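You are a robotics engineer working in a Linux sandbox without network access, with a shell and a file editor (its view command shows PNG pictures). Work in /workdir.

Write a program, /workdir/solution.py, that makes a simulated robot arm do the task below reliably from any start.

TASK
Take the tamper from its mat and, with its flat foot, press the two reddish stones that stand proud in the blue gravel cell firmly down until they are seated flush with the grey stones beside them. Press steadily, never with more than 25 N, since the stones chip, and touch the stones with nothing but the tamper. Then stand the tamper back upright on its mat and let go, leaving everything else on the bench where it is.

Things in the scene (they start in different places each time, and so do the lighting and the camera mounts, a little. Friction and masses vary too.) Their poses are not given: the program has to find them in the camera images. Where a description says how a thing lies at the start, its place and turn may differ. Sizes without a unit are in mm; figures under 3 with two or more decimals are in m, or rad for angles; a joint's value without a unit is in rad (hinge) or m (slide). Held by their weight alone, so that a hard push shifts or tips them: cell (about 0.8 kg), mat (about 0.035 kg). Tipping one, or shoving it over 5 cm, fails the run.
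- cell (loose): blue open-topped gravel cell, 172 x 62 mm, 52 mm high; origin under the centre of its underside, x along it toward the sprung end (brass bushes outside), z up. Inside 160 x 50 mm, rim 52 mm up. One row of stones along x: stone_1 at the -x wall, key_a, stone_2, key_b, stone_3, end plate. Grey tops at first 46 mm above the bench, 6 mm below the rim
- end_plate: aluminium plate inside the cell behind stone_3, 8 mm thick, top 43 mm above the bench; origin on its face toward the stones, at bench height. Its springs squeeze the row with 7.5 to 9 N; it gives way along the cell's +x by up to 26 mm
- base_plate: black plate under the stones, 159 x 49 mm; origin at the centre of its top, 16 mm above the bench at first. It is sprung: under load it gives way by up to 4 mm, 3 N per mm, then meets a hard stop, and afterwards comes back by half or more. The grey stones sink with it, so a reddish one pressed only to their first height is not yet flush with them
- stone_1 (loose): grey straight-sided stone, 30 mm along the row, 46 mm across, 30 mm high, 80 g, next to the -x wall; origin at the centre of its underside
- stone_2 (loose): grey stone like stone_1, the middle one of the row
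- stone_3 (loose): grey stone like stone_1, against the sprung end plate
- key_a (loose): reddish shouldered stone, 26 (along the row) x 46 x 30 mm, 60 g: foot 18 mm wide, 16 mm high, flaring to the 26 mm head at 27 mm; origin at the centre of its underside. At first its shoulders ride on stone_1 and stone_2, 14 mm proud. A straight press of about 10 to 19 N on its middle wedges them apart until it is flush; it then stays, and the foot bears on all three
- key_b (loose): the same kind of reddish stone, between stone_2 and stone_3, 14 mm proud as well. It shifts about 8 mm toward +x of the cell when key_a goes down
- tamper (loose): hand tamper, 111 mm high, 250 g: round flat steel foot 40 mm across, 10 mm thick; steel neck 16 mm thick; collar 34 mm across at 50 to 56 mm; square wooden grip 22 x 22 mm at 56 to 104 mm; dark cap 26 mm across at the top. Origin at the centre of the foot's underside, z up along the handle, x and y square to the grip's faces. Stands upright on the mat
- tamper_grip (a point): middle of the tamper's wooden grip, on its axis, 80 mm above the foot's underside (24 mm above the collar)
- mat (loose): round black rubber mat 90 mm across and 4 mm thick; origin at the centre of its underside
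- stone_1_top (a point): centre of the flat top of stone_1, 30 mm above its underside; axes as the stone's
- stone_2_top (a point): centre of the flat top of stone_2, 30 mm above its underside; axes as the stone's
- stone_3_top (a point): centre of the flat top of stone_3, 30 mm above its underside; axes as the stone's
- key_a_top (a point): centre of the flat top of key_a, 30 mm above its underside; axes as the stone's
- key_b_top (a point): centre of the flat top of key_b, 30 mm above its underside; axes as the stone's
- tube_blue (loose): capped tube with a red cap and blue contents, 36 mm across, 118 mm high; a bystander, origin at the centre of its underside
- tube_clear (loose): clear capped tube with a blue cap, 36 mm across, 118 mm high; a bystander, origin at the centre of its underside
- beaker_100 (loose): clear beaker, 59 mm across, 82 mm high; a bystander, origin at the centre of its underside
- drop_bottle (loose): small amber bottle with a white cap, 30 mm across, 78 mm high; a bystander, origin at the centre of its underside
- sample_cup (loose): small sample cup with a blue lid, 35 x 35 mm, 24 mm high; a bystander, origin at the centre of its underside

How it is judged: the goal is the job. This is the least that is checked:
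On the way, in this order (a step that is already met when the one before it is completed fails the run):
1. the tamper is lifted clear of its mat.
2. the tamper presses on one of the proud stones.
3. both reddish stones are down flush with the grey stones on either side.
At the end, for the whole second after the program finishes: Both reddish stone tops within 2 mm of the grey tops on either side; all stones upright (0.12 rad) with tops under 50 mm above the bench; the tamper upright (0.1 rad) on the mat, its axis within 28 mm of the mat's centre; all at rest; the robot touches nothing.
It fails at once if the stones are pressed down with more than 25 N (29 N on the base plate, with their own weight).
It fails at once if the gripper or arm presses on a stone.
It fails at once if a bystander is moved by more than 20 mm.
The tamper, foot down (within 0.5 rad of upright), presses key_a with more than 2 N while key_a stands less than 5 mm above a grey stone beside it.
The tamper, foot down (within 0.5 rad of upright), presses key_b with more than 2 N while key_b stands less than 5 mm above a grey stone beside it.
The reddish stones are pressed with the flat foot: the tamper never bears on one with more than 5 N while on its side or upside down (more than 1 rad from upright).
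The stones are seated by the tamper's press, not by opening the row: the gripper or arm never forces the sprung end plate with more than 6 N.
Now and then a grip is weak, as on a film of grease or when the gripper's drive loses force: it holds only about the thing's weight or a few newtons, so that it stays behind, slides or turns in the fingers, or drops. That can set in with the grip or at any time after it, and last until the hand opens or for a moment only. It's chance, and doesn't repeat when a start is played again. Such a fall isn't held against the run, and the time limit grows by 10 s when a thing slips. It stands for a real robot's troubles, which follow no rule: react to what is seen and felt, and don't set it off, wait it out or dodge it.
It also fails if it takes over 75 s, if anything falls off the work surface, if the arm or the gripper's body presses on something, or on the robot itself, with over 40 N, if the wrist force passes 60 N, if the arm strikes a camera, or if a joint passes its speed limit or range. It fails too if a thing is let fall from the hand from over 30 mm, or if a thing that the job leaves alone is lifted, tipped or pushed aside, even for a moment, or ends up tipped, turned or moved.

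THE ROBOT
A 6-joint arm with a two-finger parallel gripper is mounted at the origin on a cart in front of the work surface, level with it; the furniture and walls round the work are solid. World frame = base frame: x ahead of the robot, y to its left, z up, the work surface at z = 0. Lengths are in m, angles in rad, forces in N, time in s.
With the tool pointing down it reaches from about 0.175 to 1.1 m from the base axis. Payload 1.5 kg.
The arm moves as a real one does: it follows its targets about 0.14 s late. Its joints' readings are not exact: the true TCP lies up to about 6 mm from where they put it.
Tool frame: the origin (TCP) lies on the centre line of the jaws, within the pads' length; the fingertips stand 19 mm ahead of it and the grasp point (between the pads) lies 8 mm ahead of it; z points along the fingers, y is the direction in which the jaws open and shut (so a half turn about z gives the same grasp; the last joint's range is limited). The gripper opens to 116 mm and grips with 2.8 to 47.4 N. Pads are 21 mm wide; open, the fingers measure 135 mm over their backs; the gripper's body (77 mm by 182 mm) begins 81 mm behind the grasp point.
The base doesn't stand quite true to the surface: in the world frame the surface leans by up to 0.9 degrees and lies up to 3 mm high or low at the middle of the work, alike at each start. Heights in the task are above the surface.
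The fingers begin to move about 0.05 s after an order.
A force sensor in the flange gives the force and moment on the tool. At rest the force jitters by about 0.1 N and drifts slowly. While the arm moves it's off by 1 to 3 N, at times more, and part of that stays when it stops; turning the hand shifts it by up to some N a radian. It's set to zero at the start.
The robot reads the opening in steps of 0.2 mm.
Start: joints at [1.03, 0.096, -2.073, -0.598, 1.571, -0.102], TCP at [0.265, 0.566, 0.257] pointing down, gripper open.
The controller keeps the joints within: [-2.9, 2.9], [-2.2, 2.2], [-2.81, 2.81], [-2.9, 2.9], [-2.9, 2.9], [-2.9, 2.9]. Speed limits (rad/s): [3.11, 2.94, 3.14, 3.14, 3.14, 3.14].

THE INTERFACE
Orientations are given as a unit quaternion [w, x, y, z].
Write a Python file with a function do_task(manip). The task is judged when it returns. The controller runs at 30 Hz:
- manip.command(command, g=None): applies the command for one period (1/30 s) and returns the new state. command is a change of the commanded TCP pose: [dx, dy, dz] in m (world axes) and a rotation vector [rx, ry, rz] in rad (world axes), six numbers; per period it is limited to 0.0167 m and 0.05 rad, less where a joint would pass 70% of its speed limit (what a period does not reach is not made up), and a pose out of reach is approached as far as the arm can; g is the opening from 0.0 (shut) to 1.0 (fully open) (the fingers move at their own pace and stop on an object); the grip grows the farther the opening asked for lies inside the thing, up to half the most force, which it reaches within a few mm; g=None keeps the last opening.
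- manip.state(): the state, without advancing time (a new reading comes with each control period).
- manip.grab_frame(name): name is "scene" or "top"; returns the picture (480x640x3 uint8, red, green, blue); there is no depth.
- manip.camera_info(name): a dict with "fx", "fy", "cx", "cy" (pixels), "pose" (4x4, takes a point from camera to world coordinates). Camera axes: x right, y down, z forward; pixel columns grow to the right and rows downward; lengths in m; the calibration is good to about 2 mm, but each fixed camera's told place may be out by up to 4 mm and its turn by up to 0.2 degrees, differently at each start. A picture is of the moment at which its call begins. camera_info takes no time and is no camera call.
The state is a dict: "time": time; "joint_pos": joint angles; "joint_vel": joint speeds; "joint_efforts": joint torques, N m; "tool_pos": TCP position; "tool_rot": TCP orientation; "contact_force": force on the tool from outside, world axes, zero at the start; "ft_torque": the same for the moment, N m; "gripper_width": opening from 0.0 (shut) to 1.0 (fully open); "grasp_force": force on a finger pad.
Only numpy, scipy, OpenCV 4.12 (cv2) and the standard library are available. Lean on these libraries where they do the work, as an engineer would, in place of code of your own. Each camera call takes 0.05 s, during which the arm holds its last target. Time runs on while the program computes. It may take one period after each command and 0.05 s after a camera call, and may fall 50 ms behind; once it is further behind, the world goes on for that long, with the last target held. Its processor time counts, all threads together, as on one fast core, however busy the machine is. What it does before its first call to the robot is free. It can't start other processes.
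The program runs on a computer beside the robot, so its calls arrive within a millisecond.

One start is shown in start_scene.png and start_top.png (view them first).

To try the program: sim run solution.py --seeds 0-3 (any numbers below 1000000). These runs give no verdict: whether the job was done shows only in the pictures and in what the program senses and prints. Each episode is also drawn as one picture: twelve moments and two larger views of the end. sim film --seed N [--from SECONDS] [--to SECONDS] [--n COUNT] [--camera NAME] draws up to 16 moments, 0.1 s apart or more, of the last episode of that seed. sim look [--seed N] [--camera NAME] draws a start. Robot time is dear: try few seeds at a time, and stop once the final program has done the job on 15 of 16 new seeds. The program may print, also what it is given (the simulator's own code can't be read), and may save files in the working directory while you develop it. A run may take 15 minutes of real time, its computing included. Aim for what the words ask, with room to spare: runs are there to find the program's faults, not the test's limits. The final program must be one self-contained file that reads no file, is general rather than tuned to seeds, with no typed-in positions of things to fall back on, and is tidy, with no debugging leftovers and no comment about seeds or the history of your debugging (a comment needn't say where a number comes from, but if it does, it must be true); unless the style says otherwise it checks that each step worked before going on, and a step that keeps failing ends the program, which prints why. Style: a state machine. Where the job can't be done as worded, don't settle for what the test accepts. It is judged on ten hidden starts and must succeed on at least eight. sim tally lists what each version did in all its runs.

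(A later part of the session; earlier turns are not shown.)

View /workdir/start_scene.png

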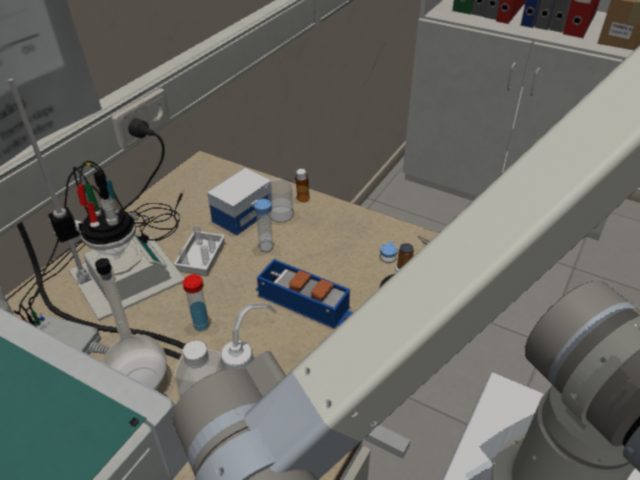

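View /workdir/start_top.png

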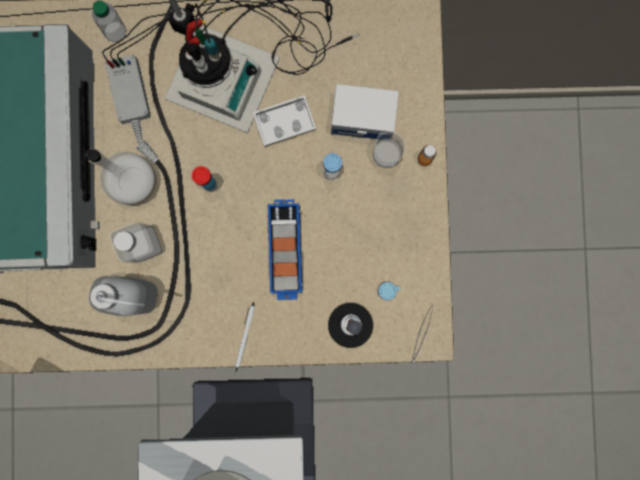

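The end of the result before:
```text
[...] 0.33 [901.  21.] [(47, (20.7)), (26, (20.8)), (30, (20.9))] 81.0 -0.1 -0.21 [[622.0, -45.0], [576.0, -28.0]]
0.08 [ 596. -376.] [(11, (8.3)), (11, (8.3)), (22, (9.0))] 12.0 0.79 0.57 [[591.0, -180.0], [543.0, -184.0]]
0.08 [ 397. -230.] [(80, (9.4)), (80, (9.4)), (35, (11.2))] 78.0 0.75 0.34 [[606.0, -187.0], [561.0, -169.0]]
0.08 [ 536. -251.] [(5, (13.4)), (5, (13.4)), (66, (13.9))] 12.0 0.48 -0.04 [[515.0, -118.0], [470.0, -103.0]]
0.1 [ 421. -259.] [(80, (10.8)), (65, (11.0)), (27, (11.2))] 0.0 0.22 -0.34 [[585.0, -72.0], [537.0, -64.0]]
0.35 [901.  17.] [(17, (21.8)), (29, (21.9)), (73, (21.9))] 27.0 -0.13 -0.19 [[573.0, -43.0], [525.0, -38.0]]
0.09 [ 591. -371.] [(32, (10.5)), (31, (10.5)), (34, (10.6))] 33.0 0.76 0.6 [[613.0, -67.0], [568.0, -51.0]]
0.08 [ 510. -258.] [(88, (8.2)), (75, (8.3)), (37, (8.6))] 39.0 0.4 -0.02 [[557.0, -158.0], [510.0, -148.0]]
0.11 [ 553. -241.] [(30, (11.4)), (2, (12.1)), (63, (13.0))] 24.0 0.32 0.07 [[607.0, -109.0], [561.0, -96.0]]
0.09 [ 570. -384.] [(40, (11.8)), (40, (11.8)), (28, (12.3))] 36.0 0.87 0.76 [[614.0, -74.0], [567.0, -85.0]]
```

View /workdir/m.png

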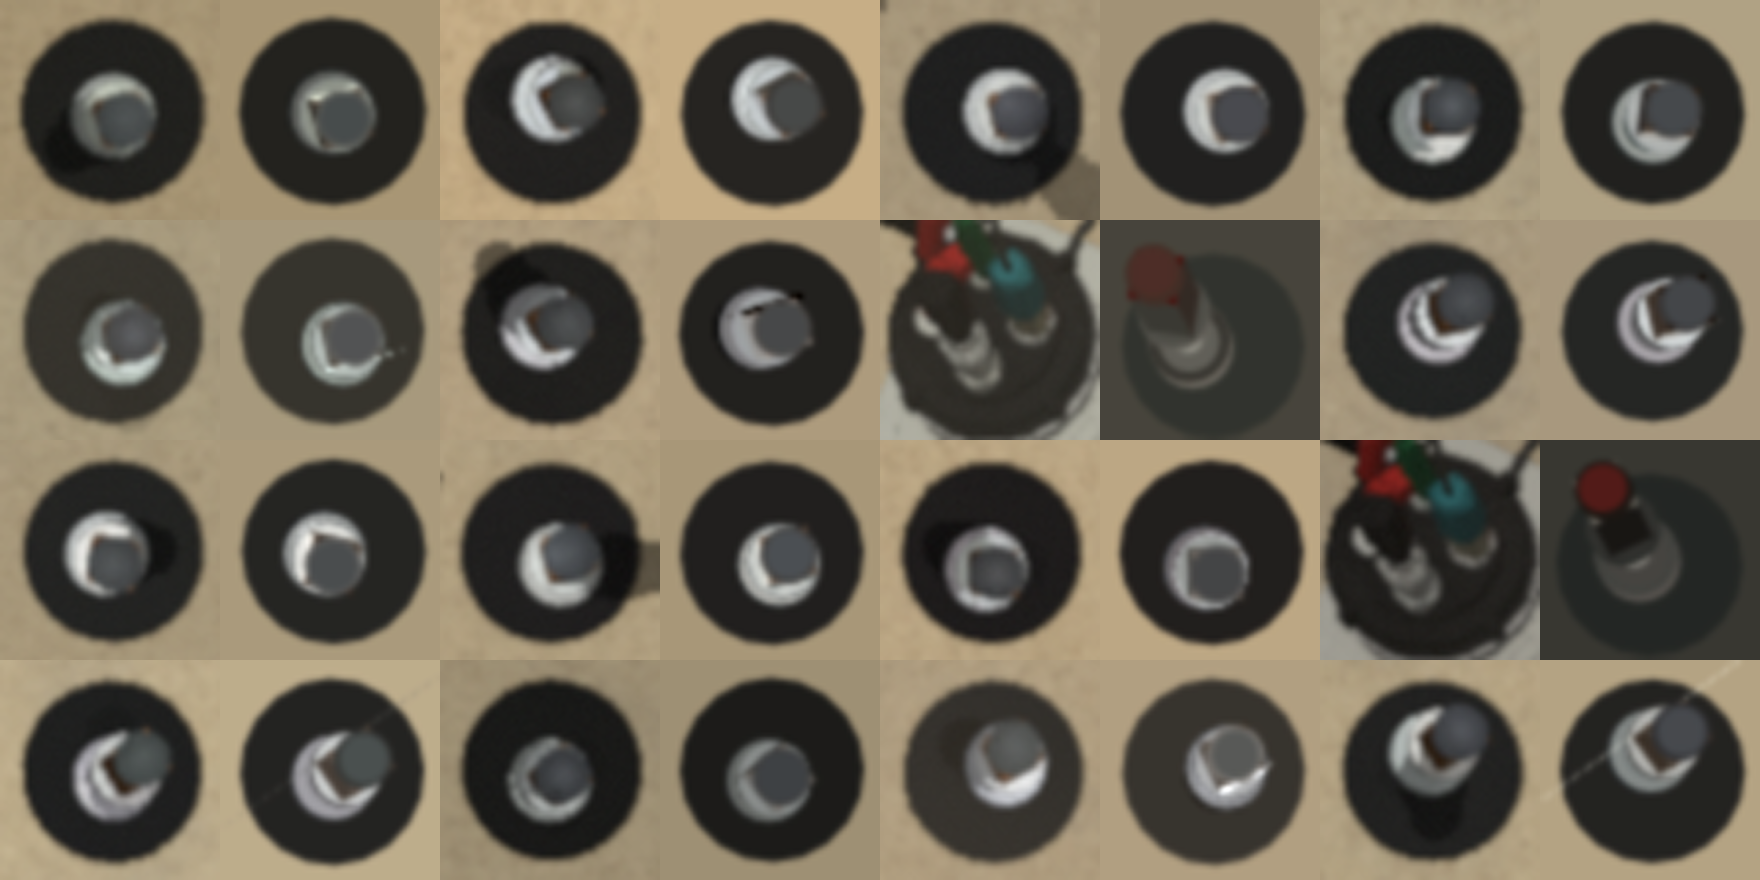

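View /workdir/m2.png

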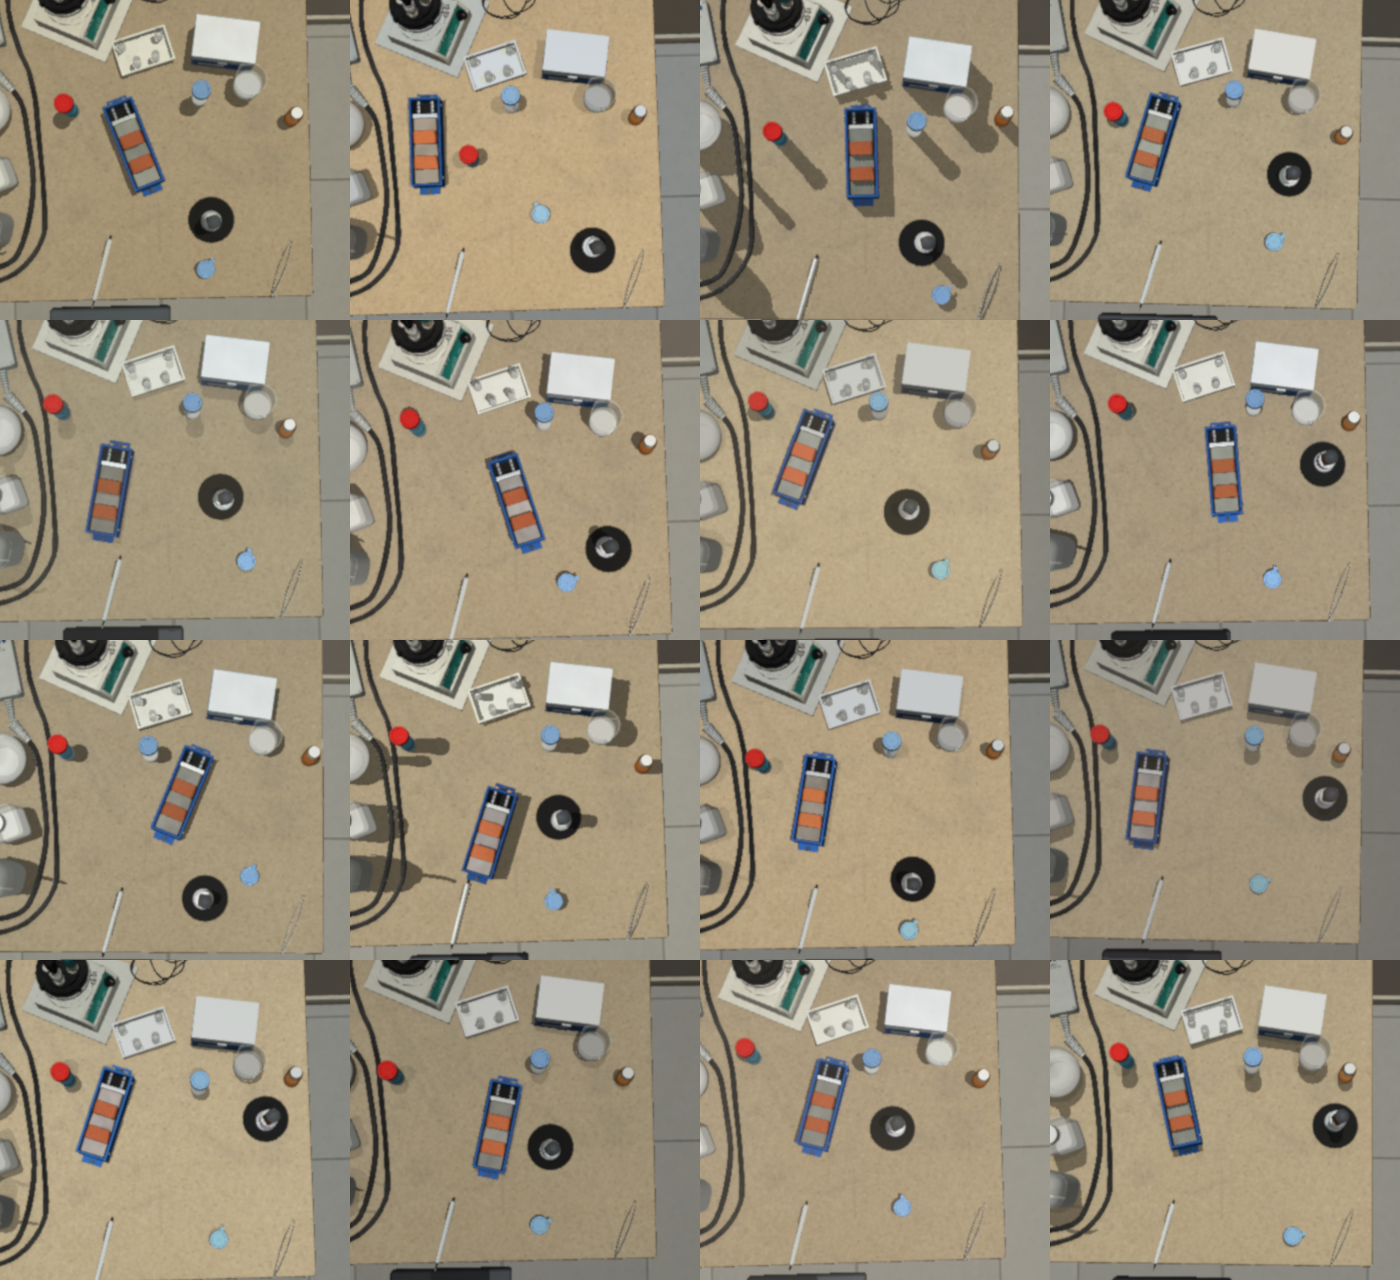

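```bash
cd /workdir; cat > solution.py <<'E'
"""Seat the two proud stones of the gravel cell with the hand tamper.

The top camera finds the cell, the mat and the tamper by fitting models of them
to its picture. The hand centres itself on the tamper by feel, which also ties
the camera's coordinates to the arm's. Each stone is pressed under force control
until the row rests on its hard stop. Job is the state machine: every state does
one step, checks it and returns the next state.

Models are written in mm; everything else is in m, rad, N and s.
"""
from collections import Counter

import cv2
import numpy as np
from scipy.optimize import least_squares
from scipy.spatial.transform import Rotation

cv2.setNumThreads(1)

MM = 1e-3
DT = 1 / 30
UP = np.array([0.0, 0.0, 1.0])

MAT_TOP = 4 * MM
KEY_TOP = 60 * MM          # top of a proud stone
KEY_SPREAD = 8 * MM        # a seated stone opens the row by this much
KEY_STROKE = 18 * MM       # proud height plus the base plate's travel
GRIP_WIDTH = 22 * MM
FULL_OPENING = 116 * MM

GRIP_HEIGHT = 86 * MM      # TCP above the foot's underside
CARRY_HEIGHT = 155 * MM    # foot above the bench, clear of the tallest bystander
TRAVEL_HEIGHT = 0.33       # TCP above the bench equipment
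OPEN = 56 * MM

FORCE_AIM = 22.0           # the press slows to a stop at this force
FORCE_FIRM = 20.0          # the row is on its stop if it no longer yields to this


class Failure(Exception):
    """The job cannot go on; the message says why."""


# ------------------------------------------------------------------ vision

class View:
    """A camera's picture, averaged over a few frames, with its calibration."""

    def __init__(self, manip, name, frames=3):
        pictures = [manip.grab_frame(name) for _ in range(frames)]
        self.image = np.mean(pictures, axis=0, dtype=np.float32)
        self.hsv = cv2.cvtColor(self.image.astype(np.uint8), cv2.COLOR_RGB2HSV)
        info = manip.camera_info(name)
        pose = np.asarray(info["pose"])
        self.rot, self.eye = pose[:3, :3], pose[:3, 3]
        self.focal = np.array([info["fx"], info["fy"]])
        self.centre = np.array([info["cx"], info["cy"]])

    def project(self, points):
        local = (points - self.eye) @ self.rot
        return local[..., :2] / local[..., 2:] * self.focal + self.centre

    def unproject(self, pixels, height):
        flat = (np.asarray(pixels, float) - self.centre) / self.focal
        rays = np.concatenate([flat, np.ones_like(flat[..., :1])], -1) @ self.rot.T
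        return self.eye + rays * (height - self.eye[2]) / rays[..., 2:]


class Patch:
    """The pixels round a body, to be compared with a model made of convex parts."""

    def __init__(self, view, body, margin=4):
        self.view = view
        corners = view.project(body)
        size = view.image.shape[1::-1]
        self.low = np.clip(corners.min(0) - margin, 0, size).astype(int)
        high = np.clip(corners.max(0) + margin + 1, 0, size).astype(int)
        crop = view.image[self.low[1]:high[1], self.low[0]:high[0]]
        self.shape = crop.shape[:2]
        rows, cols = np.indices(self.shape)
        self.grid = np.stack([cols.ravel(), rows.ravel(), np.ones(rows.size)]).astype(np.float32)
        self.used = self.depth(body) > -margin
        # Colour ratios survive shadows, so they count for more than brightness.
        red, green, blue = np.log(crop.reshape(-1, 3)[self.used] + 20).T
        self.seen = np.c_[green, 5 * (red - green), 3 * (green - blue)]
        self.seen -= self.seen.mean(0)

    def depth(self, part):
        """How far each pixel lies inside the part's outline."""
        hull = cv2.convexHull((self.view.project(part) - self.low).astype(np.float32))[:, 0]
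        edges = np.roll(hull, -1, 0) - hull
        length = np.linalg.norm(edges, axis=1)
        real = length > 0.01
        normals = np.c_[-edges[real, 1], edges[real, 0]] / length[real, None]
        return (np.c_[normals, -(normals * hull[real]).sum(1)] @ self.grid).min(0)

    def misfit(self, parts):
        """Residuals after painting the parts in order, each in its best colour."""
        free, shares = np.ones(self.grid.shape[1], np.float32), []
        for part in reversed(parts):
            shares.append(np.clip(self.depth(part) + 0.5, 0, 1) * free)
            free = free - shares[-1]
        shares = np.stack(shares + [free], -1).reshape(*self.shape, -1)
        shares = cv2.GaussianBlur(shares, (5, 5), 0.75).reshape(free.size, -1)
        shares = shares[self.used].astype(float)
        normal = shares.T @ shares + 0.05 * np.eye(len(parts) + 1)
        return (shares @ np.linalg.solve(normal, shares.T @ self.seen) - self.seen).ravel()

    def fit(self, model, starts, units):
        """The best parameters of the model from several first guesses."""
        found = []
        for start in starts:
            def values(p):
                return np.asarray(start) + (p - 100) * units
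            result = least_squares(lambda p: self.misfit(model(*values(p))),
                                   np.full(len(start), 100.0), diff_step=1e-3,
                                   max_nfev=15, xtol=1e-4, ftol=3e-4)
            found.append((result.cost, values(result.x)))
        return min(found, key=lambda item: item[0])[1]


def drum(diameter, low, high):
    angles = np.linspace(0, 2 * np.pi, 24, endpoint=False)
    return MM * np.array([[diameter / 2 * np.cos(a), diameter / 2 * np.sin(a), z]
                          for a in angles for z in (low, high)])


def block(x0, x1, width, low, high):
    return MM * np.array([[x, y, z] for x in (x0, x1)
                          for y in (-width / 2, width / 2) for z in (low, high)])


def placed(parts, origin, yaw):
    turn = Rotation.from_euler("z", yaw).as_matrix()
    return [part @ turn.T + origin for part in parts]


def heading(yaw):
    return np.array([np.cos(yaw), np.sin(yaw), 0.0])


def nearest(angle, period, wanted):
    """The angle, give or take whole periods, that is closest to the wanted one."""
    return wanted + (angle - wanted + period / 2) % period - period / 2


def at_height(point, height):
    return np.array([point[0], point[1], height])


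MAT = drum(90, 0, 4)
TAMPER = [drum(40, 0, 10), drum(34, 50, 56), block(-11, 11, 22, 56, 104), drum(26, 104, 109)]


def find_mat(top):
    """Centre of the dark disc that has the mat's size."""
    value = top.hsv[..., 2]
    best, centre = 0.2, None
    for share in (0.3, 0.4, 0.5, 0.6, 0.7):
        dark = (value < share * np.median(value)).astype(np.uint8)
        for contour in cv2.findContours(dark, cv2.RETR_LIST, cv2.CHAIN_APPROX_NONE)[0]:
            if len(contour) < 60:
                continue
            outline = top.unproject(cv2.convexHull(contour)[:, 0], MAT_TOP)[:, :2] / MM
            outline = outline.astype(np.float32)
            middle, radius = cv2.minEnclosingCircle(outline)
            error = abs(radius / 45 - 1) + 1 - cv2.contourArea(outline) / (np.pi * radius ** 2)
            if error < best:
                best, centre = error, at_height(middle, 0) * MM
    return centre


def find_tamper_on_mat(top, mat):
    """Origin and turn of the tamper that stands on the mat, or None."""
    patch = Patch(top, drum(80, 4, 4) + mat, margin=0)
    bright = patch.seen[:, 0] > np.median(patch.seen[:, 0]) + 0.2
    if bright.mean() < 0.12:
        return None
    x, y, _ = top.unproject(patch.grid[:2, patch.used][:, bright].mean(1) + patch.low, 45 * MM)
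    x, y, yaw = patch.fit(lambda x, y, yaw: placed(TAMPER, [x, y, MAT_TOP], yaw),
                          [(x, y, k * np.pi / 8) for k in range(4)], [MM, MM, 0.2])
    return np.array([x, y, MAT_TOP]), yaw


class Cell:
    """The cell's pose and how far each reddish stone has opened the row."""

    def __init__(self, x, y, yaw, spread_a, spread_b):
        self.origin, self.yaw = np.array([x, y, 0.0]), yaw
        self.spread = np.array([spread_a, spread_b])

    def key(self, index):
        """The point on the bench under a reddish stone."""
        along = (48 * index - 41) * MM + self.spread[:index].sum() + self.spread[index] / 2
        return self.origin + along * heading(self.yaw)

    def parts(self):
        a, b = self.spread / MM
        end = 46 + a + b
        parts = [block(-86, 86, 62, 0, 52), block(-86, 86, 62, 52, 52), block(-80, 80, 50, 52, 52),
                 block(end, end + 8, 48, 43, 43), block(-80, end, 46, 46, 46)]
        for middle, spread in ((a / 2 - 41, a), (7 + a + b / 2, b)):
            top = 60 - 14 * spread / 8
            parts.append(block(middle - 13, middle + 13, 46, top - 3, top))
        return placed(parts, self.origin, self.yaw)

    def refined(self, top):
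        body = placed([block(-86, 86, 62, 0, 52)], self.origin, self.yaw)[0]
        start = (*self.origin[:2], self.yaw, *self.spread)
        return Cell(*Patch(top, body).fit(lambda *p: Cell(*p).parts(), [start],
                                          [MM, MM, 0.02, MM, MM]))


def find_cell(top):
    """The blue frame that holds two reddish stones, or None."""
    blue = cv2.inRange(top.hsv, (100, 70, 25), (130, 255, 255))
    blue = cv2.morphologyEx(blue, cv2.MORPH_CLOSE, np.ones((3, 3), np.uint8))
    reddish = top.image[..., 0] > 1.35 * top.image[..., 1] + 3
    for contour in cv2.findContours(blue, cv2.RETR_EXTERNAL, cv2.CHAIN_APPROX_NONE)[0]:
        if len(contour) < 150:
            continue
        inside = cv2.fillConvexPoly(np.zeros_like(blue), cv2.convexHull(contour), 1)
        _, _, stats, centres = cv2.connectedComponentsWithStats(inside * reddish)
        keys = top.unproject(centres[1:][stats[1:, cv2.CC_STAT_AREA] > 150], KEY_TOP)
        if len(keys) != 2:
            continue
        middle = top.unproject(cv2.minAreaRect(contour)[0], KEY_TOP)
        key_b, key_a = sorted(keys, key=lambda key: np.linalg.norm(key - middle))
        yaw = np.arctan2(*(key_b - key_a)[1::-1])
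        return Cell(*(key_a + 41 * MM * heading(yaw))[:2], yaw, 0, 0).refined(top)
    return None


# --------------------------------------------------------------------- arm

def pointing_down(yaw):
    return Rotation.from_euler("xz", [np.pi, yaw])


class Arm:
    """Keeps track of the commanded pose and offers smooth and guarded moves."""

    def __init__(self, manip):
        self.manip = manip
        self.state = manip.state()
        self.target = self.pos
        self.rot = Rotation.from_quat(self.state["tool_rot"], scalar_first=True)

    @property
    def pos(self):
        return np.array(self.state["tool_pos"])

    @property
    def wrench(self):
        return np.r_[self.state["contact_force"], self.state["ft_torque"]]

    @property
    def width(self):
        return self.state["gripper_width"] * FULL_OPENING

    def step(self, shift=np.zeros(3), turn=np.zeros(3), width=None):
        opening = None if width is None else width / FULL_OPENING
        self.state = self.manip.command(np.r_[shift, turn], opening)
        self.target = self.target + shift
        self.rot = Rotation.from_rotvec(turn) * self.rot

    def hold(self, duration, width=None):
        """Stand still; returns the mean wrench over the later half of the time."""
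        readings = []
        for _ in range(round(duration / DT)):
            self.step(width=width)
            readings.append(self.wrench)
        return np.mean(readings[len(readings) // 2:], axis=0)

    def move(self, goal, rot=None, speed=0.25, width=None):
        """Move in a straight line at the given mean speed, easing in and out."""
        shift = goal - self.target
        turn = np.zeros(3) if rot is None else (rot * self.rot.inv()).as_rotvec()
        distance = np.linalg.norm(shift)
        duration = max(distance / speed, 2 * np.sqrt(distance), np.linalg.norm(turn) / 0.8, 0.2)
        phase = np.linspace(0, 1, round(duration / DT) + 1)
        for share in np.diff(phase ** 2 * (3 - 2 * phase)):
            self.step(share * shift, share * turn, width)

    def move_to_height(self, height, speed=0.25):
        self.move(at_height(self.target, height), speed=speed)

    def touch_down(self, zero, lowest, speed=0.012):
        """Sink until something bears; returns the TCP's height then, or None."""
        while self.pos[2] > lowest and self.target[2] > lowest - 10 * MM:
            self.step(-speed * DT * UP)
            if self.wrench[2] - zero[2] > 1.5:
                return self.pos[2]
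        return None


# ----------------------------------------------------------- state machine

class Job:
    def __init__(self, manip):
        self.manip = manip
        self.arm = Arm(manip)
        self.setbacks = Counter()
        self.cell = self.mat = None
        self.tamper = self.tamper_yaw = None   # where it stands, by the camera
        self.offset = np.zeros(3)              # from camera to arm coordinates
        self.trim = np.zeros(3)                # further correction learnt at the cell
        self.proud = [0, 1]                    # stones still to be pressed
        self.empty = self.hanging = None       # wrench without and with the tamper
        self.contact = None                    # TCP height at which the foot met the stone

    def run(self):
        state = self.survey
        while state is not None:
            print(f"{self.arm.state['time']:5.1f} s  {state.__name__}")
            state = state()

    def retry(self, reason, state, limit=3):
        self.setbacks[reason] += 1
        if self.setbacks[reason] > limit:
            raise Failure(reason)
        print(f"         {reason}")
        return state

    def holding(self):
        return abs(self.arm.width - GRIP_WIDTH) < 8 * MM

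    def survey(self):
        top = View(self.manip, "top")
        self.cell, self.mat = find_cell(top), find_mat(top)
        if self.cell is None or self.mat is None:
            return self.retry("the cell or the mat is not to be seen", self.survey)
        found = find_tamper_on_mat(top, self.mat)
        if found is None:
            return self.retry("the tamper is not to be seen on its mat", self.survey)
        self.tamper, self.tamper_yaw = found
        return self.approach

    def approach(self):
        """Bring the open jaws round the grip, opening along the row as far as may be."""
        arm = self.arm
        goal = self.tamper + self.offset + GRIP_HEIGHT * UP
        rot = pointing_down(nearest(self.tamper_yaw, np.pi / 2, np.pi / 2))
        arm.move(at_height(0.9 * arm.target + 0.1 * goal, TRAVEL_HEIGHT))
        arm.move(at_height(goal, TRAVEL_HEIGHT), rot, speed=0.3, width=OPEN)
        arm.move(goal + 60 * MM * UP)
        zero = arm.hold(0.3)
        if arm.touch_down(zero, goal[2] + 12 * MM, speed=0.05) is not None:
            raise Failure("the fingers met something on the way to the grip")
        arm.move(goal)
        return self.grasp

    def grasp(self):
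        """Close until one finger touches, centre the hand, then grip."""
        arm = self.arm
        self.empty = arm.hold(0.4)
        jaw = arm.rot.apply([0, 1, 0])
        lever = np.cross(-UP, jaw)
        for width in np.arange(arm.width, GRIP_WIDTH, -0.8 * MM):
            arm.step(width=width)
            moment = (arm.wrench - self.empty)[3:] @ lever
            if abs(moment) > 0.06:
                gap = arm.width - GRIP_WIDTH
                goal = at_height(arm.pos, arm.target[2]) + np.sign(moment) * gap / 2 * jaw
                arm.move(goal, width=arm.width + 2 * MM)
                arm.hold(0.25)
                break
        for width in np.arange(arm.width, GRIP_WIDTH - 4 * MM, -MM):
            arm.step(width=width)
        arm.hold(0.3, width=0)
        if not self.holding():
            raise Failure("missed")
        self.offset = at_height(arm.pos - self.tamper, 0)
        return self.lift

    def lift(self):
        arm = self.arm
        start = arm.target
        arm.move(start + 10 * MM * UP, speed=0.03)
        weight = self.empty[2] - arm.hold(0.4)[2]
        if weight < 1.5 or not self.holding():
            arm.move(start, speed=0.03)
            arm.hold(0.2)
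            arm.hold(0.4, width=40 * MM)
            return self.retry("the tamper stayed behind", self.grasp)
        arm.move_to_height(CARRY_HEIGHT + GRIP_HEIGHT)
        return self.carry

    def carry(self):
        arm = self.arm
        goal = self.cell.key(self.proud[0]) + self.offset + self.trim
        arm.move(at_height(goal, arm.target[2]))
        arm.move_to_height(KEY_TOP + GRIP_HEIGHT + 20 * MM)
        self.hanging = arm.hold(0.5)
        if not self.holding():
            raise Failure("lost")
        self.contact = arm.touch_down(self.hanging, KEY_TOP + GRIP_HEIGHT - 35 * MM)
        if self.contact is None:
            raise Failure("no contact")
        return self.press

    def press(self):
        """Sink under a force limit, giving way sideways, until nothing yields."""
        arm = self.arm
        heights, forces = [], []
        for _ in range(round(14 / DT)):
            force = (arm.wrench - self.hanging)[:3]
            sideways = force[:2] - np.clip(force[:2], -0.5, 0.5)
            sink = np.clip(0.8 * MM * (FORCE_AIM - force[2]), -0.01, 0.007)
            arm.step(DT * np.r_[np.clip(0.8 * MM * sideways, -0.004, 0.004), -sink])
            heights.append(arm.pos[2])
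            forces.append(force[2])
            if not self.holding():
                raise Failure("lost")
            if len(forces) > 15 and min(forces[-15:]) > FORCE_FIRM and np.ptp(heights[-15:]) < 0.25 * MM:
                break
        stroke = self.contact - arm.pos[2]
        print(f"         stroke {stroke / MM:.1f} mm, peak {max(forces):.1f} N")
        self.cell.spread[self.proud.pop(0)] = KEY_SPREAD
        return self.withdraw

    def withdraw(self):
        arm = self.arm
        arm.move_to_height(KEY_TOP + GRIP_HEIGHT + 20 * MM, speed=0.035)
        return self.carry if self.proud else self.put_back

    def put_back(self):
        arm = self.arm
        arm.move_to_height(CARRY_HEIGHT + GRIP_HEIGHT)
        arm.move(at_height(self.mat + self.offset, arm.target[2]))
        arm.move_to_height(MAT_TOP + GRIP_HEIGHT + 20 * MM)
        self.hanging = arm.hold(0.5)
        contact = arm.touch_down(self.hanging, MAT_TOP + GRIP_HEIGHT - 25 * MM)
        if contact is None:
            raise Failure("no contact")
        arm.step((contact - arm.target[2]) * UP)
        return self.release

    def release(self):
        arm = self.arm
        arm.hold(0.3)
        arm.hold(0.5, width=OPEN)
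        arm.move(arm.target + 60 * MM * UP, speed=0.08)
        return self.inspect

    def inspect(self):
        arm = self.arm
        arm.move_to_height(TRAVEL_HEIGHT)
        arm.move(np.array([0.22, -0.15, TRAVEL_HEIGHT]))
        arm.hold(0.2)
        top = View(self.manip, "top")
        self.cell = self.cell.refined(top)
        print(self.cell.spread, find_tamper_on_mat(top, find_mat(top))[0] - self.mat)


def do_task(manip):
    try:
        Job(manip).run()
    except Failure as failure:
        print(f"stopped: {failure}")
E
cat > t5.py <<'E'
from solution import *
import pickle,glob,time
class M:
    def __init__(s,o): s.o=o
    def grab_frame(s,n): return s.o[n]
    def camera_info(s,n): return s.o[n+'_i']
def draw(v,parts,c,h,S=300):
    u=np.round(v.project(c)).astype(int); im=cv2.resize(cv2.getRectSubPix(v.image.astype(np.uint8),(2*h+1,2*h+1),tuple(map(float,u))),(S,S),interpolation=cv2.INTER_CUBIC)
    for p in parts: cv2.polylines(im,[cv2.convexHull(np.round((v.project(p)-u+h+.5)*S/(2*h+1)-.5).astype(np.int32))],True,(0,255,0))
    return im
if __name__=='__main__':
  rows=[]
  for f in sorted(glob.glob('d/*.pkl')):
    o=pickle.load(open(f,'rb')); t=time.process_time(); top=View(M(o),'top')
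    mat=find_mat(top); p,y=find_tamper_on_mat(top,mat); c=find_cell(top)
    print((mat*1e3).round(),(p*1e3).round(1),round(np.degrees(y)%90),(c.origin*1e3).round(1),round(np.degrees(c.yaw),1),(c.spread*1e3).round(1),round(time.process_time()-t,2))
    rows.append(np.hstack([draw(top,placed(TAMPER,p,y)[::2],p+[0,0,.05],17,240),draw(top,c.parts()[3:],c.origin+[0,0,.05],52,240)]))
  cv2.imwrite('m.png',np.vstack([np.hstack(rows[i:i+4]) for i in range(0,16,4)])[...,::-1])
E
python3 t5.py
```

View /workdir/m.png

```text
[ 438. -260.    0.] [ 437.2 -260.3    4. ] 14 [ 583.5 -115.3    0. ] 20.6 [ 1.9 -0.5] 0.45
[ 402. -322.    0.] [ 408.9 -322.1    4. ] 27 [617.1  -7.5   0. ] 0.4 [ 2.3 -1.4] 0.88
[ 434. -273.    0.] [ 435.1 -278.1    4. ] 12 [ 601.1 -155.7    0. ] 2.3 [1.2 0.5] 0.74
[ 553. -317.    0.] [ 548.3 -317.     4. ] 2 [609. -50.   0.] -15.0 [ 2.2 -1.4] 0.8
[ 527. -266.    0.] [ 520.9 -270.4    4. ] 17 [540.4 -54.3   0. ] -11.2 [ 1.7 -0.8] 0.82
[ 454. -339.    0.] [ 456.7 -334.4    4. ] 20 [ 547.1 -164.6    0. ] 16.8 [ 2. -1.] 0.88
[ 511. -238.    0.] [ 515.5 -241.7    4. ] 59 [614.6 -42.4   0. ] -20.9 [ 0.9 -0.4] 0.72
[ 597. -375.    0.] [ 601.  -378.3    4. ] 14 [ 582.3 -181.2    0. ] 4.0 [ 2.8 -1. ] 0.96
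[ 397. -230.    0.] [ 396.9 -225.     4. ] 81 [ 597.6 -184.2    0. ] -22.3 [ 2.3 -0.7] 0.93
[ 536. -252.    0.] [ 529.8 -254.4    4. ] 13 [ 506.7 -116.     0. ] -18.9 [ 2.6 -1.9] 0.92
[ 421. -259.    0.] [ 413.2 -256.6    4. ] 79 [576.4 -70.5   0. ] -10.1 [ 2.4 -1.6] 0.87
[ 576. -389.    0.] [ 576.4 -388.5    4. ] 85 [565.9 -42.4   0. ] -5.7 [ 1.  -0.5] 0.91
[ 591. -371.    0.] [ 588.1 -371.5    4. ] 31 [605.3 -64.4   0. ] -19.7 [ 2.4 -1.8] 0.97
[ 510. -257.    0.] [ 504.7 -256.     4. ] 40 [ 548.6 -156.3    0. ] -12.5 [ 1.6 -0.2] 1.13
[ 553. -241.    0.] [ 556.1 -247.2    4. ] 24 [ 599.1 -106.8    0. ] -16.2 [ 2.  -1.1] 0.95
[ 569. -384.    0.] [ 578.8 -382.7    4. ] 35 [606.2 -76.4   0. ] 12.6 [1.3 0.7] 0.77
```

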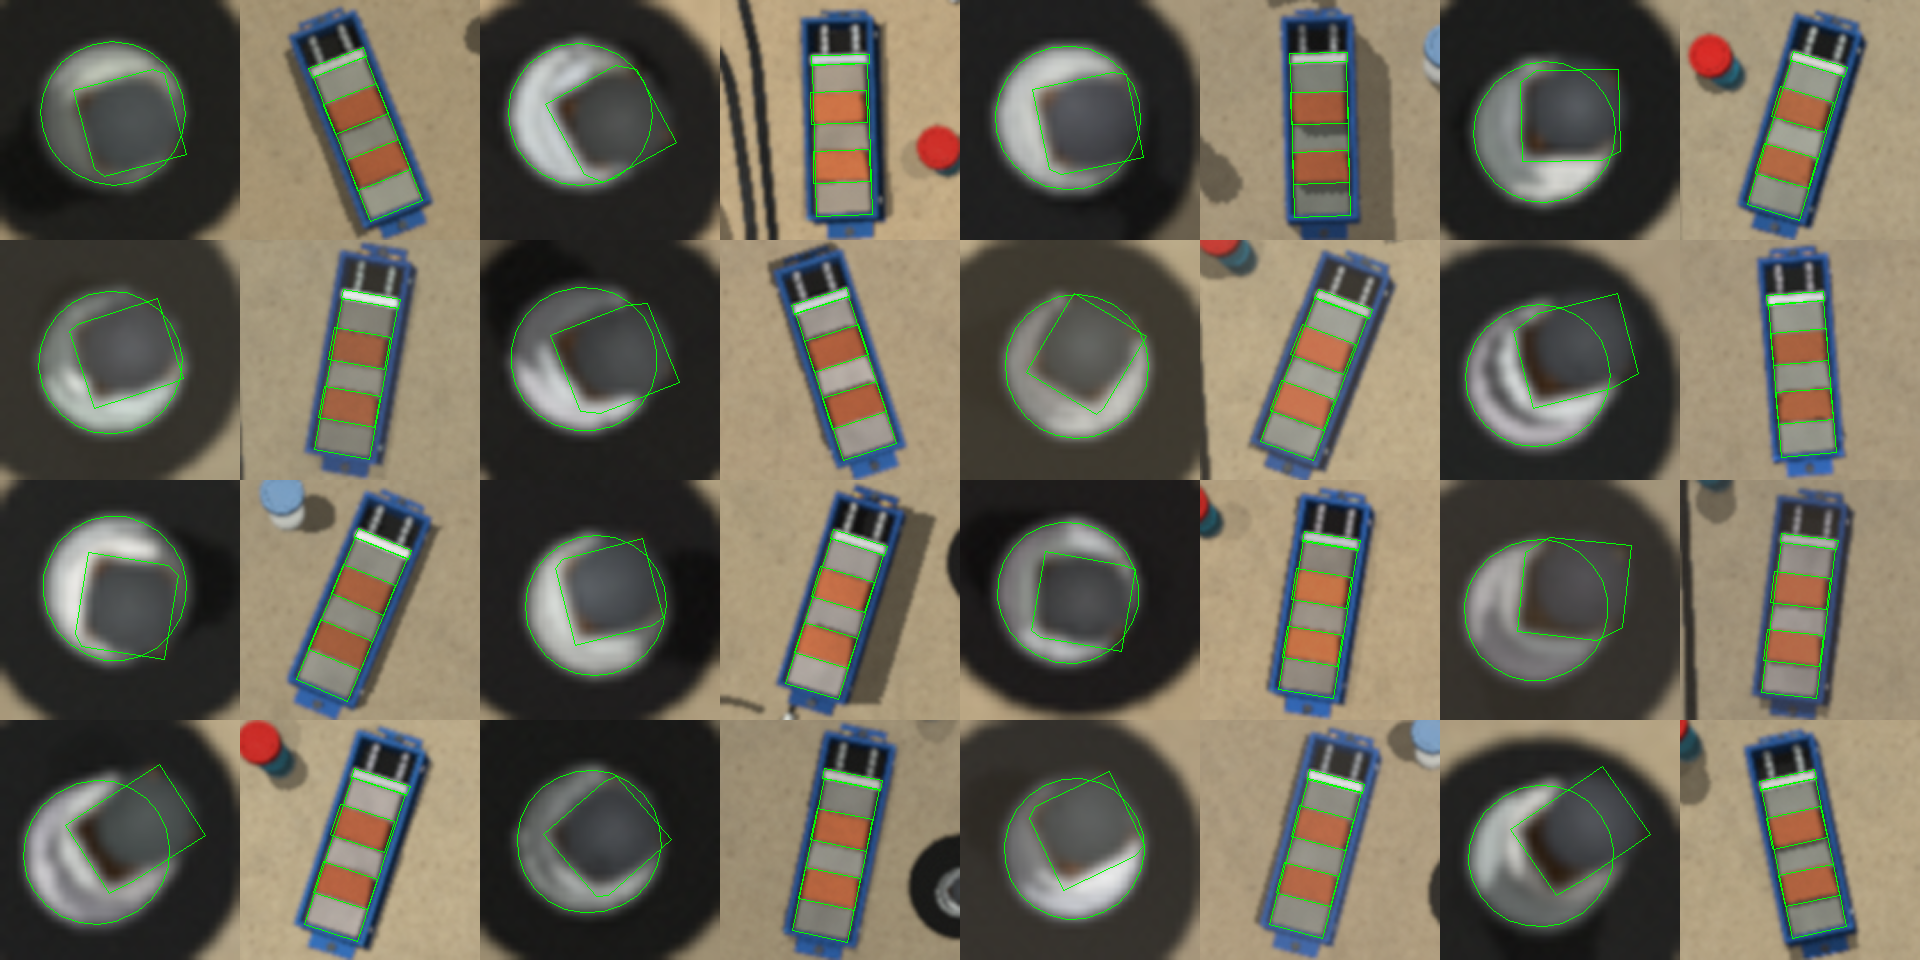

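```bash
cd /workdir; mkdir -p logs; cat > wrap.txt <<'E'

import pickle, builtins
_task = do_task
class _Log:
    def __init__(s,m): s.m=m; s.log=[]; s.pics=[]; s.tag=''; s.cmd=np.array(m.state()['tool_pos']); s.state=m.state; s.camera_info=m.camera_info
    def command(s,c,g=None):
        st=s.m.command(c,g); s.cmd=s.cmd+c[:3]; s.log.append(dict(st,cmd=s.cmd,tag=s.tag)); return st
    def grab_frame(s,n):
        f=s.m.grab_frame(n)
        if not s.pics or s.pics[-1][:2]!=(s.tag,n): s.pics.append((s.tag,n,f,s.m.camera_info(n),s.m.state()))
        return f
def print(*a):
    t=str(a[0])
    if ' s  ' in t[:10]:
        _L.tag=t.split()[2]+'@'+t.split()[0]; s=_L.m.state()
        a=a+((s['tool_pos']*1e3).round(1),'w',round(s['gripper_width']*116,1),'gf',round(s['grasp_force'],1))
    builtins.print(*a)
def do_task(m):
    global _L
    _L=_Log(m); name='%d'%(abs(m.camera_info('top')['pose'][0,3])*1e6)
    builtins.print('log',name)
    try: _task(_L)
    finally:
        _L.tag='end'; _L.grab_frame('top'); _L.grab_frame('scene')
        pickle.dump((_L.log,_L.pics),open('/workdir/logs/%s.pkl'%name,'wb'))
E
cat > lg.py <<'E'
import pickle,sys,numpy as np
np.set_printoptions(suppress=True,linewidth=200)
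log,_=pickle.load(open('logs/%s.pkl'%sys.argv[1],'rb'))
L=[l for l in log if float(sys.argv[2])<=l['time']<=float(sys.argv[3])]; a=L[0]
for l in L[::int(sys.argv[4])]: print(l['tag'][:5],round(l['time'],2),(l['cmd']*1e3)[2].round(1),(l['tool_pos']*1e3).round(1),(l['contact_force']-a['contact_force']).round(1),(l['ft_torque']-a['ft_torque']).round(2),round(l['gripper_width']*116,1),round(l['grasp_force'],1))
E
cat solution.py wrap.txt > dev.py; time sim run dev.py --seeds 0-7
```

```text
seed 0: ran (36.23 s, 0.33 s of it while the program computed)
  peaks (forces smoothed over 0.04 s; joint_speed as a share of its limit): {'wrist_N': 21.99, 'joint_speed': 0.46}
  printed:
    log 479301
      0.0 s  survey [264.8 565.7 256.7] w 115.9 gf 0.0
      0.0 s  approach [264.7 565.7 256.7] w 115.9 gf 0.0
      5.9 s  grasp [ 396.7 -224.5   92.8] w 56.1 gf 0.0
      8.3 s  lift [ 397.  -224.7   90.6] w 22.1 gf 23.5
      9.8 s  carry [ 396.1 -224.   226.9] w 22.1 gf 23.5
     13.6 s  press [ 561.4 -168.3  145.8] w 22.1 gf 23.5
             stroke 18.5 mm, peak 23.5 N
     17.3 s  withdraw [ 562.9 -168.8  127.3] w 21.9 gf 23.7
     18.6 s  carry [ 558.7 -168.   164.9] w 21.9 gf 23.6
     21.8 s  press [ 611.6 -189.1  143.7] w 21.9 gf 23.6
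             stroke 16.4 mm, peak 23.2 N
     25.3 s  withdraw [ 613.8 -190.1  127.3] w 21.9 gf 23.8
     26.6 s  put_back [ 608.7 -187.8  165. ] w 21.9 gf 23.7
     31.1 s  release [ 397.9 -229.3   90.4] w 21.9 gf 23.8
     32.7 s  inspect [ 394.6 -226.8  142.9] w 56.1 gf 0.0
    [0.00922762 0.00926652] [-0.00027612  0.00015384  0.004     ]
seed 1: ran (38.96 s, 0.29 s of it while the program computed)
  peaks (forces smoothed over 0.04 s; joint_speed as a share of its limit): {'wrist_N': 21.71, 'joint_speed': 0.5}
  printed:
    log 481525
      0.0 s  survey [264.8 565.7 256.7] w 115.9 gf 0.0
      0.0 s  approach [264.8 565.7 256.7] w 115.9 gf 0.0
      6.0 s  grasp [ 437.1 -259.9   92.9] w 56.1 gf 0.0
      8.9 s  lift [ 439.3 -258.8   90.4] w 21.9 gf 23.7
     10.4 s  carry [ 440.2 -259.5  229.3] w 21.9 gf 23.7
     14.3 s  press [ 548.5 -127.3  144.1] w 21.9 gf 23.7
             stroke 18.2 mm, peak 24.1 N
     18.9 s  withdraw [ 548.9 -126.8  125.9] w 21.9 gf 23.7
     20.2 s  carry [ 545.4 -125.8  165.1] w 21.9 gf 23.7
     23.6 s  press [ 599.6 -108.1  142. ] w 21.9 gf 23.7
             stroke 16.4 mm, peak 23.4 N
     27.7 s  withdraw [ 601.8 -108.6  125.7] w 21.9 gf 23.7
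     29.0 s  put_back [ 596.9 -105.4  165. ] w 21.9 gf 23.7
     33.7 s  release [ 440.8 -258.6   89.3] w 21.9 gf 23.7
     35.3 s  inspect [ 438.4 -256.6  143.4] w 56.1 gf 0.0
    [0.00821551 0.01128053] [ 0.00105234 -0.00069625  0.004     ]
seed 2: ran (38.14 s, 0.24 s of it while the program computed)
  peaks (forces smoothed over 0.04 s; joint_speed as a share of its limit): {'wrist_N': 21.06, 'joint_speed': 0.45}
  printed:
    log 466289
      0.0 s  survey [264.8 565.7 256.7] w 115.9 gf 0.0
      0.0 s  approach [264.8 565.7 256.7] w 115.9 gf 0.0
      6.0 s  grasp [ 529.7 -254.    92.9] w 56.1 gf 0.0
      8.9 s  lift [ 528.5 -253.4   89.5] w 21.9 gf 23.6
     10.4 s  carry [ 528.3 -253.9  228.1] w 21.9 gf 23.6
     14.2 s  press [ 468.3 -101.7  144.9] w 21.9 gf 23.6
             stroke 18.6 mm, peak 23.9 N
     18.5 s  withdraw [ 468.9 -102.   126.3] w 21.9 gf 23.8
     19.7 s  carry [ 464.6 -100.3  165. ] w 21.9 gf 23.7
     23.0 s  press [ 519.1 -119.   142.8] w 21.9 gf 23.7
             stroke 16.4 mm, peak 22.8 N
     26.8 s  withdraw [ 521.2 -119.9  126.4] w 21.9 gf 23.8
     28.1 s  put_back [ 515.8 -117.9  165. ] w 21.9 gf 23.7
     32.5 s  release [ 535.6 -250.7   89.2] w 21.9 gf 23.8
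     34.1 s  inspect [ 535.1 -250.3  144.6] w 56.1 gf 0.0
    [0.00942719 0.0075474 ] [0.00088273 0.00019465 0.004     ]
seed 3: ran (38.9 s, 0.4 s of it while the program computed)
  peaks (forces smoothed over 0.04 s; joint_speed as a share of its limit): {'wrist_N': 20.92, 'joint_speed': 0.42}
  printed:
    log 481728
      0.0 s  survey [264.8 565.7 256.7] w 115.9 gf 0.0
      0.0 s  approach [264.8 565.7 256.7] w 115.9 gf 0.0
      6.6 s  grasp [ 600.9 -378.    92.9] w 56.1 gf 0.0
      9.5 s  lift [ 601.8 -376.6   89.5] w 21.9 gf 23.5
     11.0 s  carry [ 603.6 -377.9  230.6] w 21.9 gf 23.5
     15.0 s  press [ 544.1 -181.6  144.2] w 21.9 gf 23.5
             stroke 18.4 mm, peak 24.0 N
     18.8 s  withdraw [ 545.6 -182.   125.8] w 21.9 gf 23.7
     20.0 s  carry [ 542.4 -180.8  165. ] w 21.9 gf 23.7
     23.4 s  press [ 597.8 -178.   142. ] w 21.9 gf 23.7
             stroke 16.3 mm, peak 23.5 N
     27.0 s  withdraw [ 600.7 -178.6  125.7] w 21.9 gf 23.8
     28.3 s  put_back [ 596.1 -176.   165. ] w 21.9 gf 23.7
     32.9 s  release [ 598.  -373.6   89.4] w 21.9 gf 23.7
     34.4 s  inspect [ 597.2 -373.   144.4] w 56.1 gf 0.0
    [0.00980977 0.00834122] [-4.65801510e-05  4.23901926e-04  4.00000000e-03]
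seed 4: ran (39.17 s, 0.4 s of it while the program computed)
  peaks (forces smoothed over 0.04 s; joint_speed as a share of its limit): {'wrist_N': 21.86, 'joint_speed': 0.47}
  printed:
    log 483281
      0.0 s  survey [264.8 565.7 256.7] w 115.9 gf 0.0
      0.0 s  approach [264.8 565.7 256.7] w 115.9 gf 0.0
      6.5 s  grasp [ 588.  -371.2   92.9] w 56.1 gf 0.0
      9.3 s  lift [ 591.3 -368.9   90.4] w 21.9 gf 23.6
     10.8 s  carry [ 592.5 -369.8  231. ] w 21.9 gf 23.6
     15.2 s  press [571.4 -48.2 144.2] w 21.9 gf 23.6
             stroke 18.5 mm, peak 24.2 N
     18.9 s  withdraw [572.7 -48.4 125.7] w 21.9 gf 23.8
     20.2 s  carry [568.7 -47.5 165. ] w 21.9 gf 23.7
     23.5 s  press [622.  -66.3 142.1] w 21.9 gf 23.7
             stroke 16.4 mm, peak 22.4 N
     26.9 s  withdraw [624.4 -66.9 125.8] w 21.9 gf 23.8
     28.2 s  put_back [619.3 -65.8 165. ] w 21.9 gf 23.7
     33.1 s  release [ 594.6 -369.1   90.3] w 21.9 gf 23.7
     34.6 s  inspect [ 593.8 -368.5  145.3] w 56.1 gf 0.0
    [0.0098932  0.00658293] [0.00087596 0.00023671 0.004     ]
seed 5: ran (38.4 s, 0.27 s of it while the program computed)
  peaks (forces smoothed over 0.04 s; joint_speed as a share of its limit): {'wrist_N': 22.37, 'joint_speed': 0.44}
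  printed:
    log 457344
      0.0 s  survey [264.8 565.7 256.7] w 115.9 gf 0.0
      0.0 s  approach [264.8 565.7 256.7] w 115.9 gf 0.0
      6.0 s  grasp [ 413.2 -256.1   92.9] w 56.1 gf 0.0
      8.8 s  lift [ 418.5 -256.6   90.4] w 23.3 gf 22.8
     10.3 s  carry [ 419.4 -257.3  229.2] w 23.3 gf 22.7
     14.3 s  press [543.  -62.9 144.6] w 23.3 gf 22.8
             stroke 18.6 mm, peak 24.5 N
     18.7 s  withdraw [543.5 -62.8 126. ] w 22.6 gf 23.3
     19.9 s  carry [539.8 -61.  165.1] w 22.6 gf 23.1
     23.3 s  press [595.9 -72.5 142.4] w 22.6 gf 23.2
             stroke 16.5 mm, peak 24.3 N
     27.2 s  withdraw [598.2 -73.  126. ] w 22.6 gf 23.4
     28.6 s  put_back [593.2 -71.2 165. ] w 22.4 gf 23.2
     33.2 s  release [ 427.2 -258.9   90.1] w 22.4 gf 23.3
     34.8 s  inspect [ 424.2 -256.6  143.1] w 56.1 gf 0.0
    [0.00990596 0.00698303] [ 0.0013898  -0.00051322  0.004     ]
seed 6: ran (38.83 s, 0.23 s of it while the program computed)
  peaks (forces smoothed over 0.04 s; joint_speed as a share of its limit): {'wrist_N': 21.77, 'joint_speed': 0.38}
  printed:
    log 466003
      0.0 s  survey [264.8 565.7 256.7] w 115.9 gf 0.0
      0.0 s  approach [264.8 565.7 256.7] w 115.9 gf 0.0
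      6.4 s  grasp [ 576.2 -388.1   92.9] w 56.1 gf 0.0
      8.8 s  lift [ 576.3 -388.2   90.3] w 21.9 gf 23.5
     10.3 s  carry [ 574.9 -387.   227.3] w 21.9 gf 23.5
     14.5 s  press [525.9 -37.6 147.3] w 21.9 gf 23.7
             stroke 18.3 mm, peak 25.0 N
     18.7 s  withdraw [526.4 -37.7 129.1] w 21.9 gf 23.7
     19.9 s  carry [522.5 -36.9 164.9] w 21.9 gf 23.7
     22.9 s  press [580.9 -43.3 145.3] w 21.9 gf 23.7
             stroke 16.3 mm, peak 24.8 N
     26.9 s  withdraw [583.2 -43.7 129.1] w 21.9 gf 23.8
     28.1 s  put_back [577.4 -42.6 164.9] w 21.9 gf 23.7
     32.9 s  release [ 576.1 -388.9   93.7] w 21.9 gf 23.8
     34.4 s  inspect [ 575.6 -388.5  148.9] w 56.1 gf 0.0
    [0.00873404 0.00781823] [4.36923112e-04 6.02416275e-05 4.00000000e-03]
seed 7: ran (37.51 s, 0.24 s of it while the program computed)
  peaks (forces smoothed over 0.04 s; joint_speed as a share of its limit): {'wrist_N': 20.98, 'joint_speed': 0.55}
  printed:
    log 483312
      0.0 s  survey [264.8 565.7 256.7] w 115.9 gf 0.0
      0.0 s  approach [264.8 565.7 256.7] w 115.9 gf 0.0
      6.0 s  grasp [ 504.7 -255.6   92.9] w 56.1 gf 0.0
      8.9 s  lift [ 503.7 -255.9   89.9] w 21.9 gf 23.5
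     10.4 s  carry [ 503.8 -256.1  228.3] w 21.9 gf 23.5
     14.0 s  press [ 508.8 -147.1  145.3] w 21.9 gf 23.5
             stroke 18.6 mm, peak 23.9 N
     18.1 s  withdraw [ 509.6 -147.5  126.7] w 21.9 gf 23.7
     19.3 s  carry [ 505.6 -147.1  165. ] w 21.9 gf 23.7
     22.6 s  press [ 562.5 -159.1  143.3] w 21.9 gf 23.7
             stroke 16.5 mm, peak 22.8 N
     26.4 s  withdraw [ 564.7 -160.1  126.8] w 21.9 gf 23.7
     27.7 s  put_back [ 559.5 -157.8  165. ] w 21.9 gf 23.7
     32.0 s  release [ 509.8 -257.3   89.7] w 21.9 gf 23.7
     33.6 s  inspect [ 509.3 -257.   145.5] w 56.1 gf 0.0
    [0.00897553 0.00882529] [0.00090849 0.0006479  0.004     ]
seed 0 drawn, picture: /workdir/pics/film_26_0.png
seed 1 drawn, picture: /workdir/pics/film_26_1.png
seed 2 drawn, picture: /workdir/pics/film_26_2.png
seed 3 drawn, picture: /workdir/pics/film_26_3.png
seed 4 drawn, picture: /workdir/pics/film_26_4.png
seed 5 drawn, picture: /workdir/pics/film_26_5.png
seed 6 drawn, picture: /workdir/pics/film_26_6.png
seed 7 drawn, picture: /workdir/pics/film_26_7.png
8 run

real	3m33.387s
user	0m0.043s
sys	0m0.016s
```

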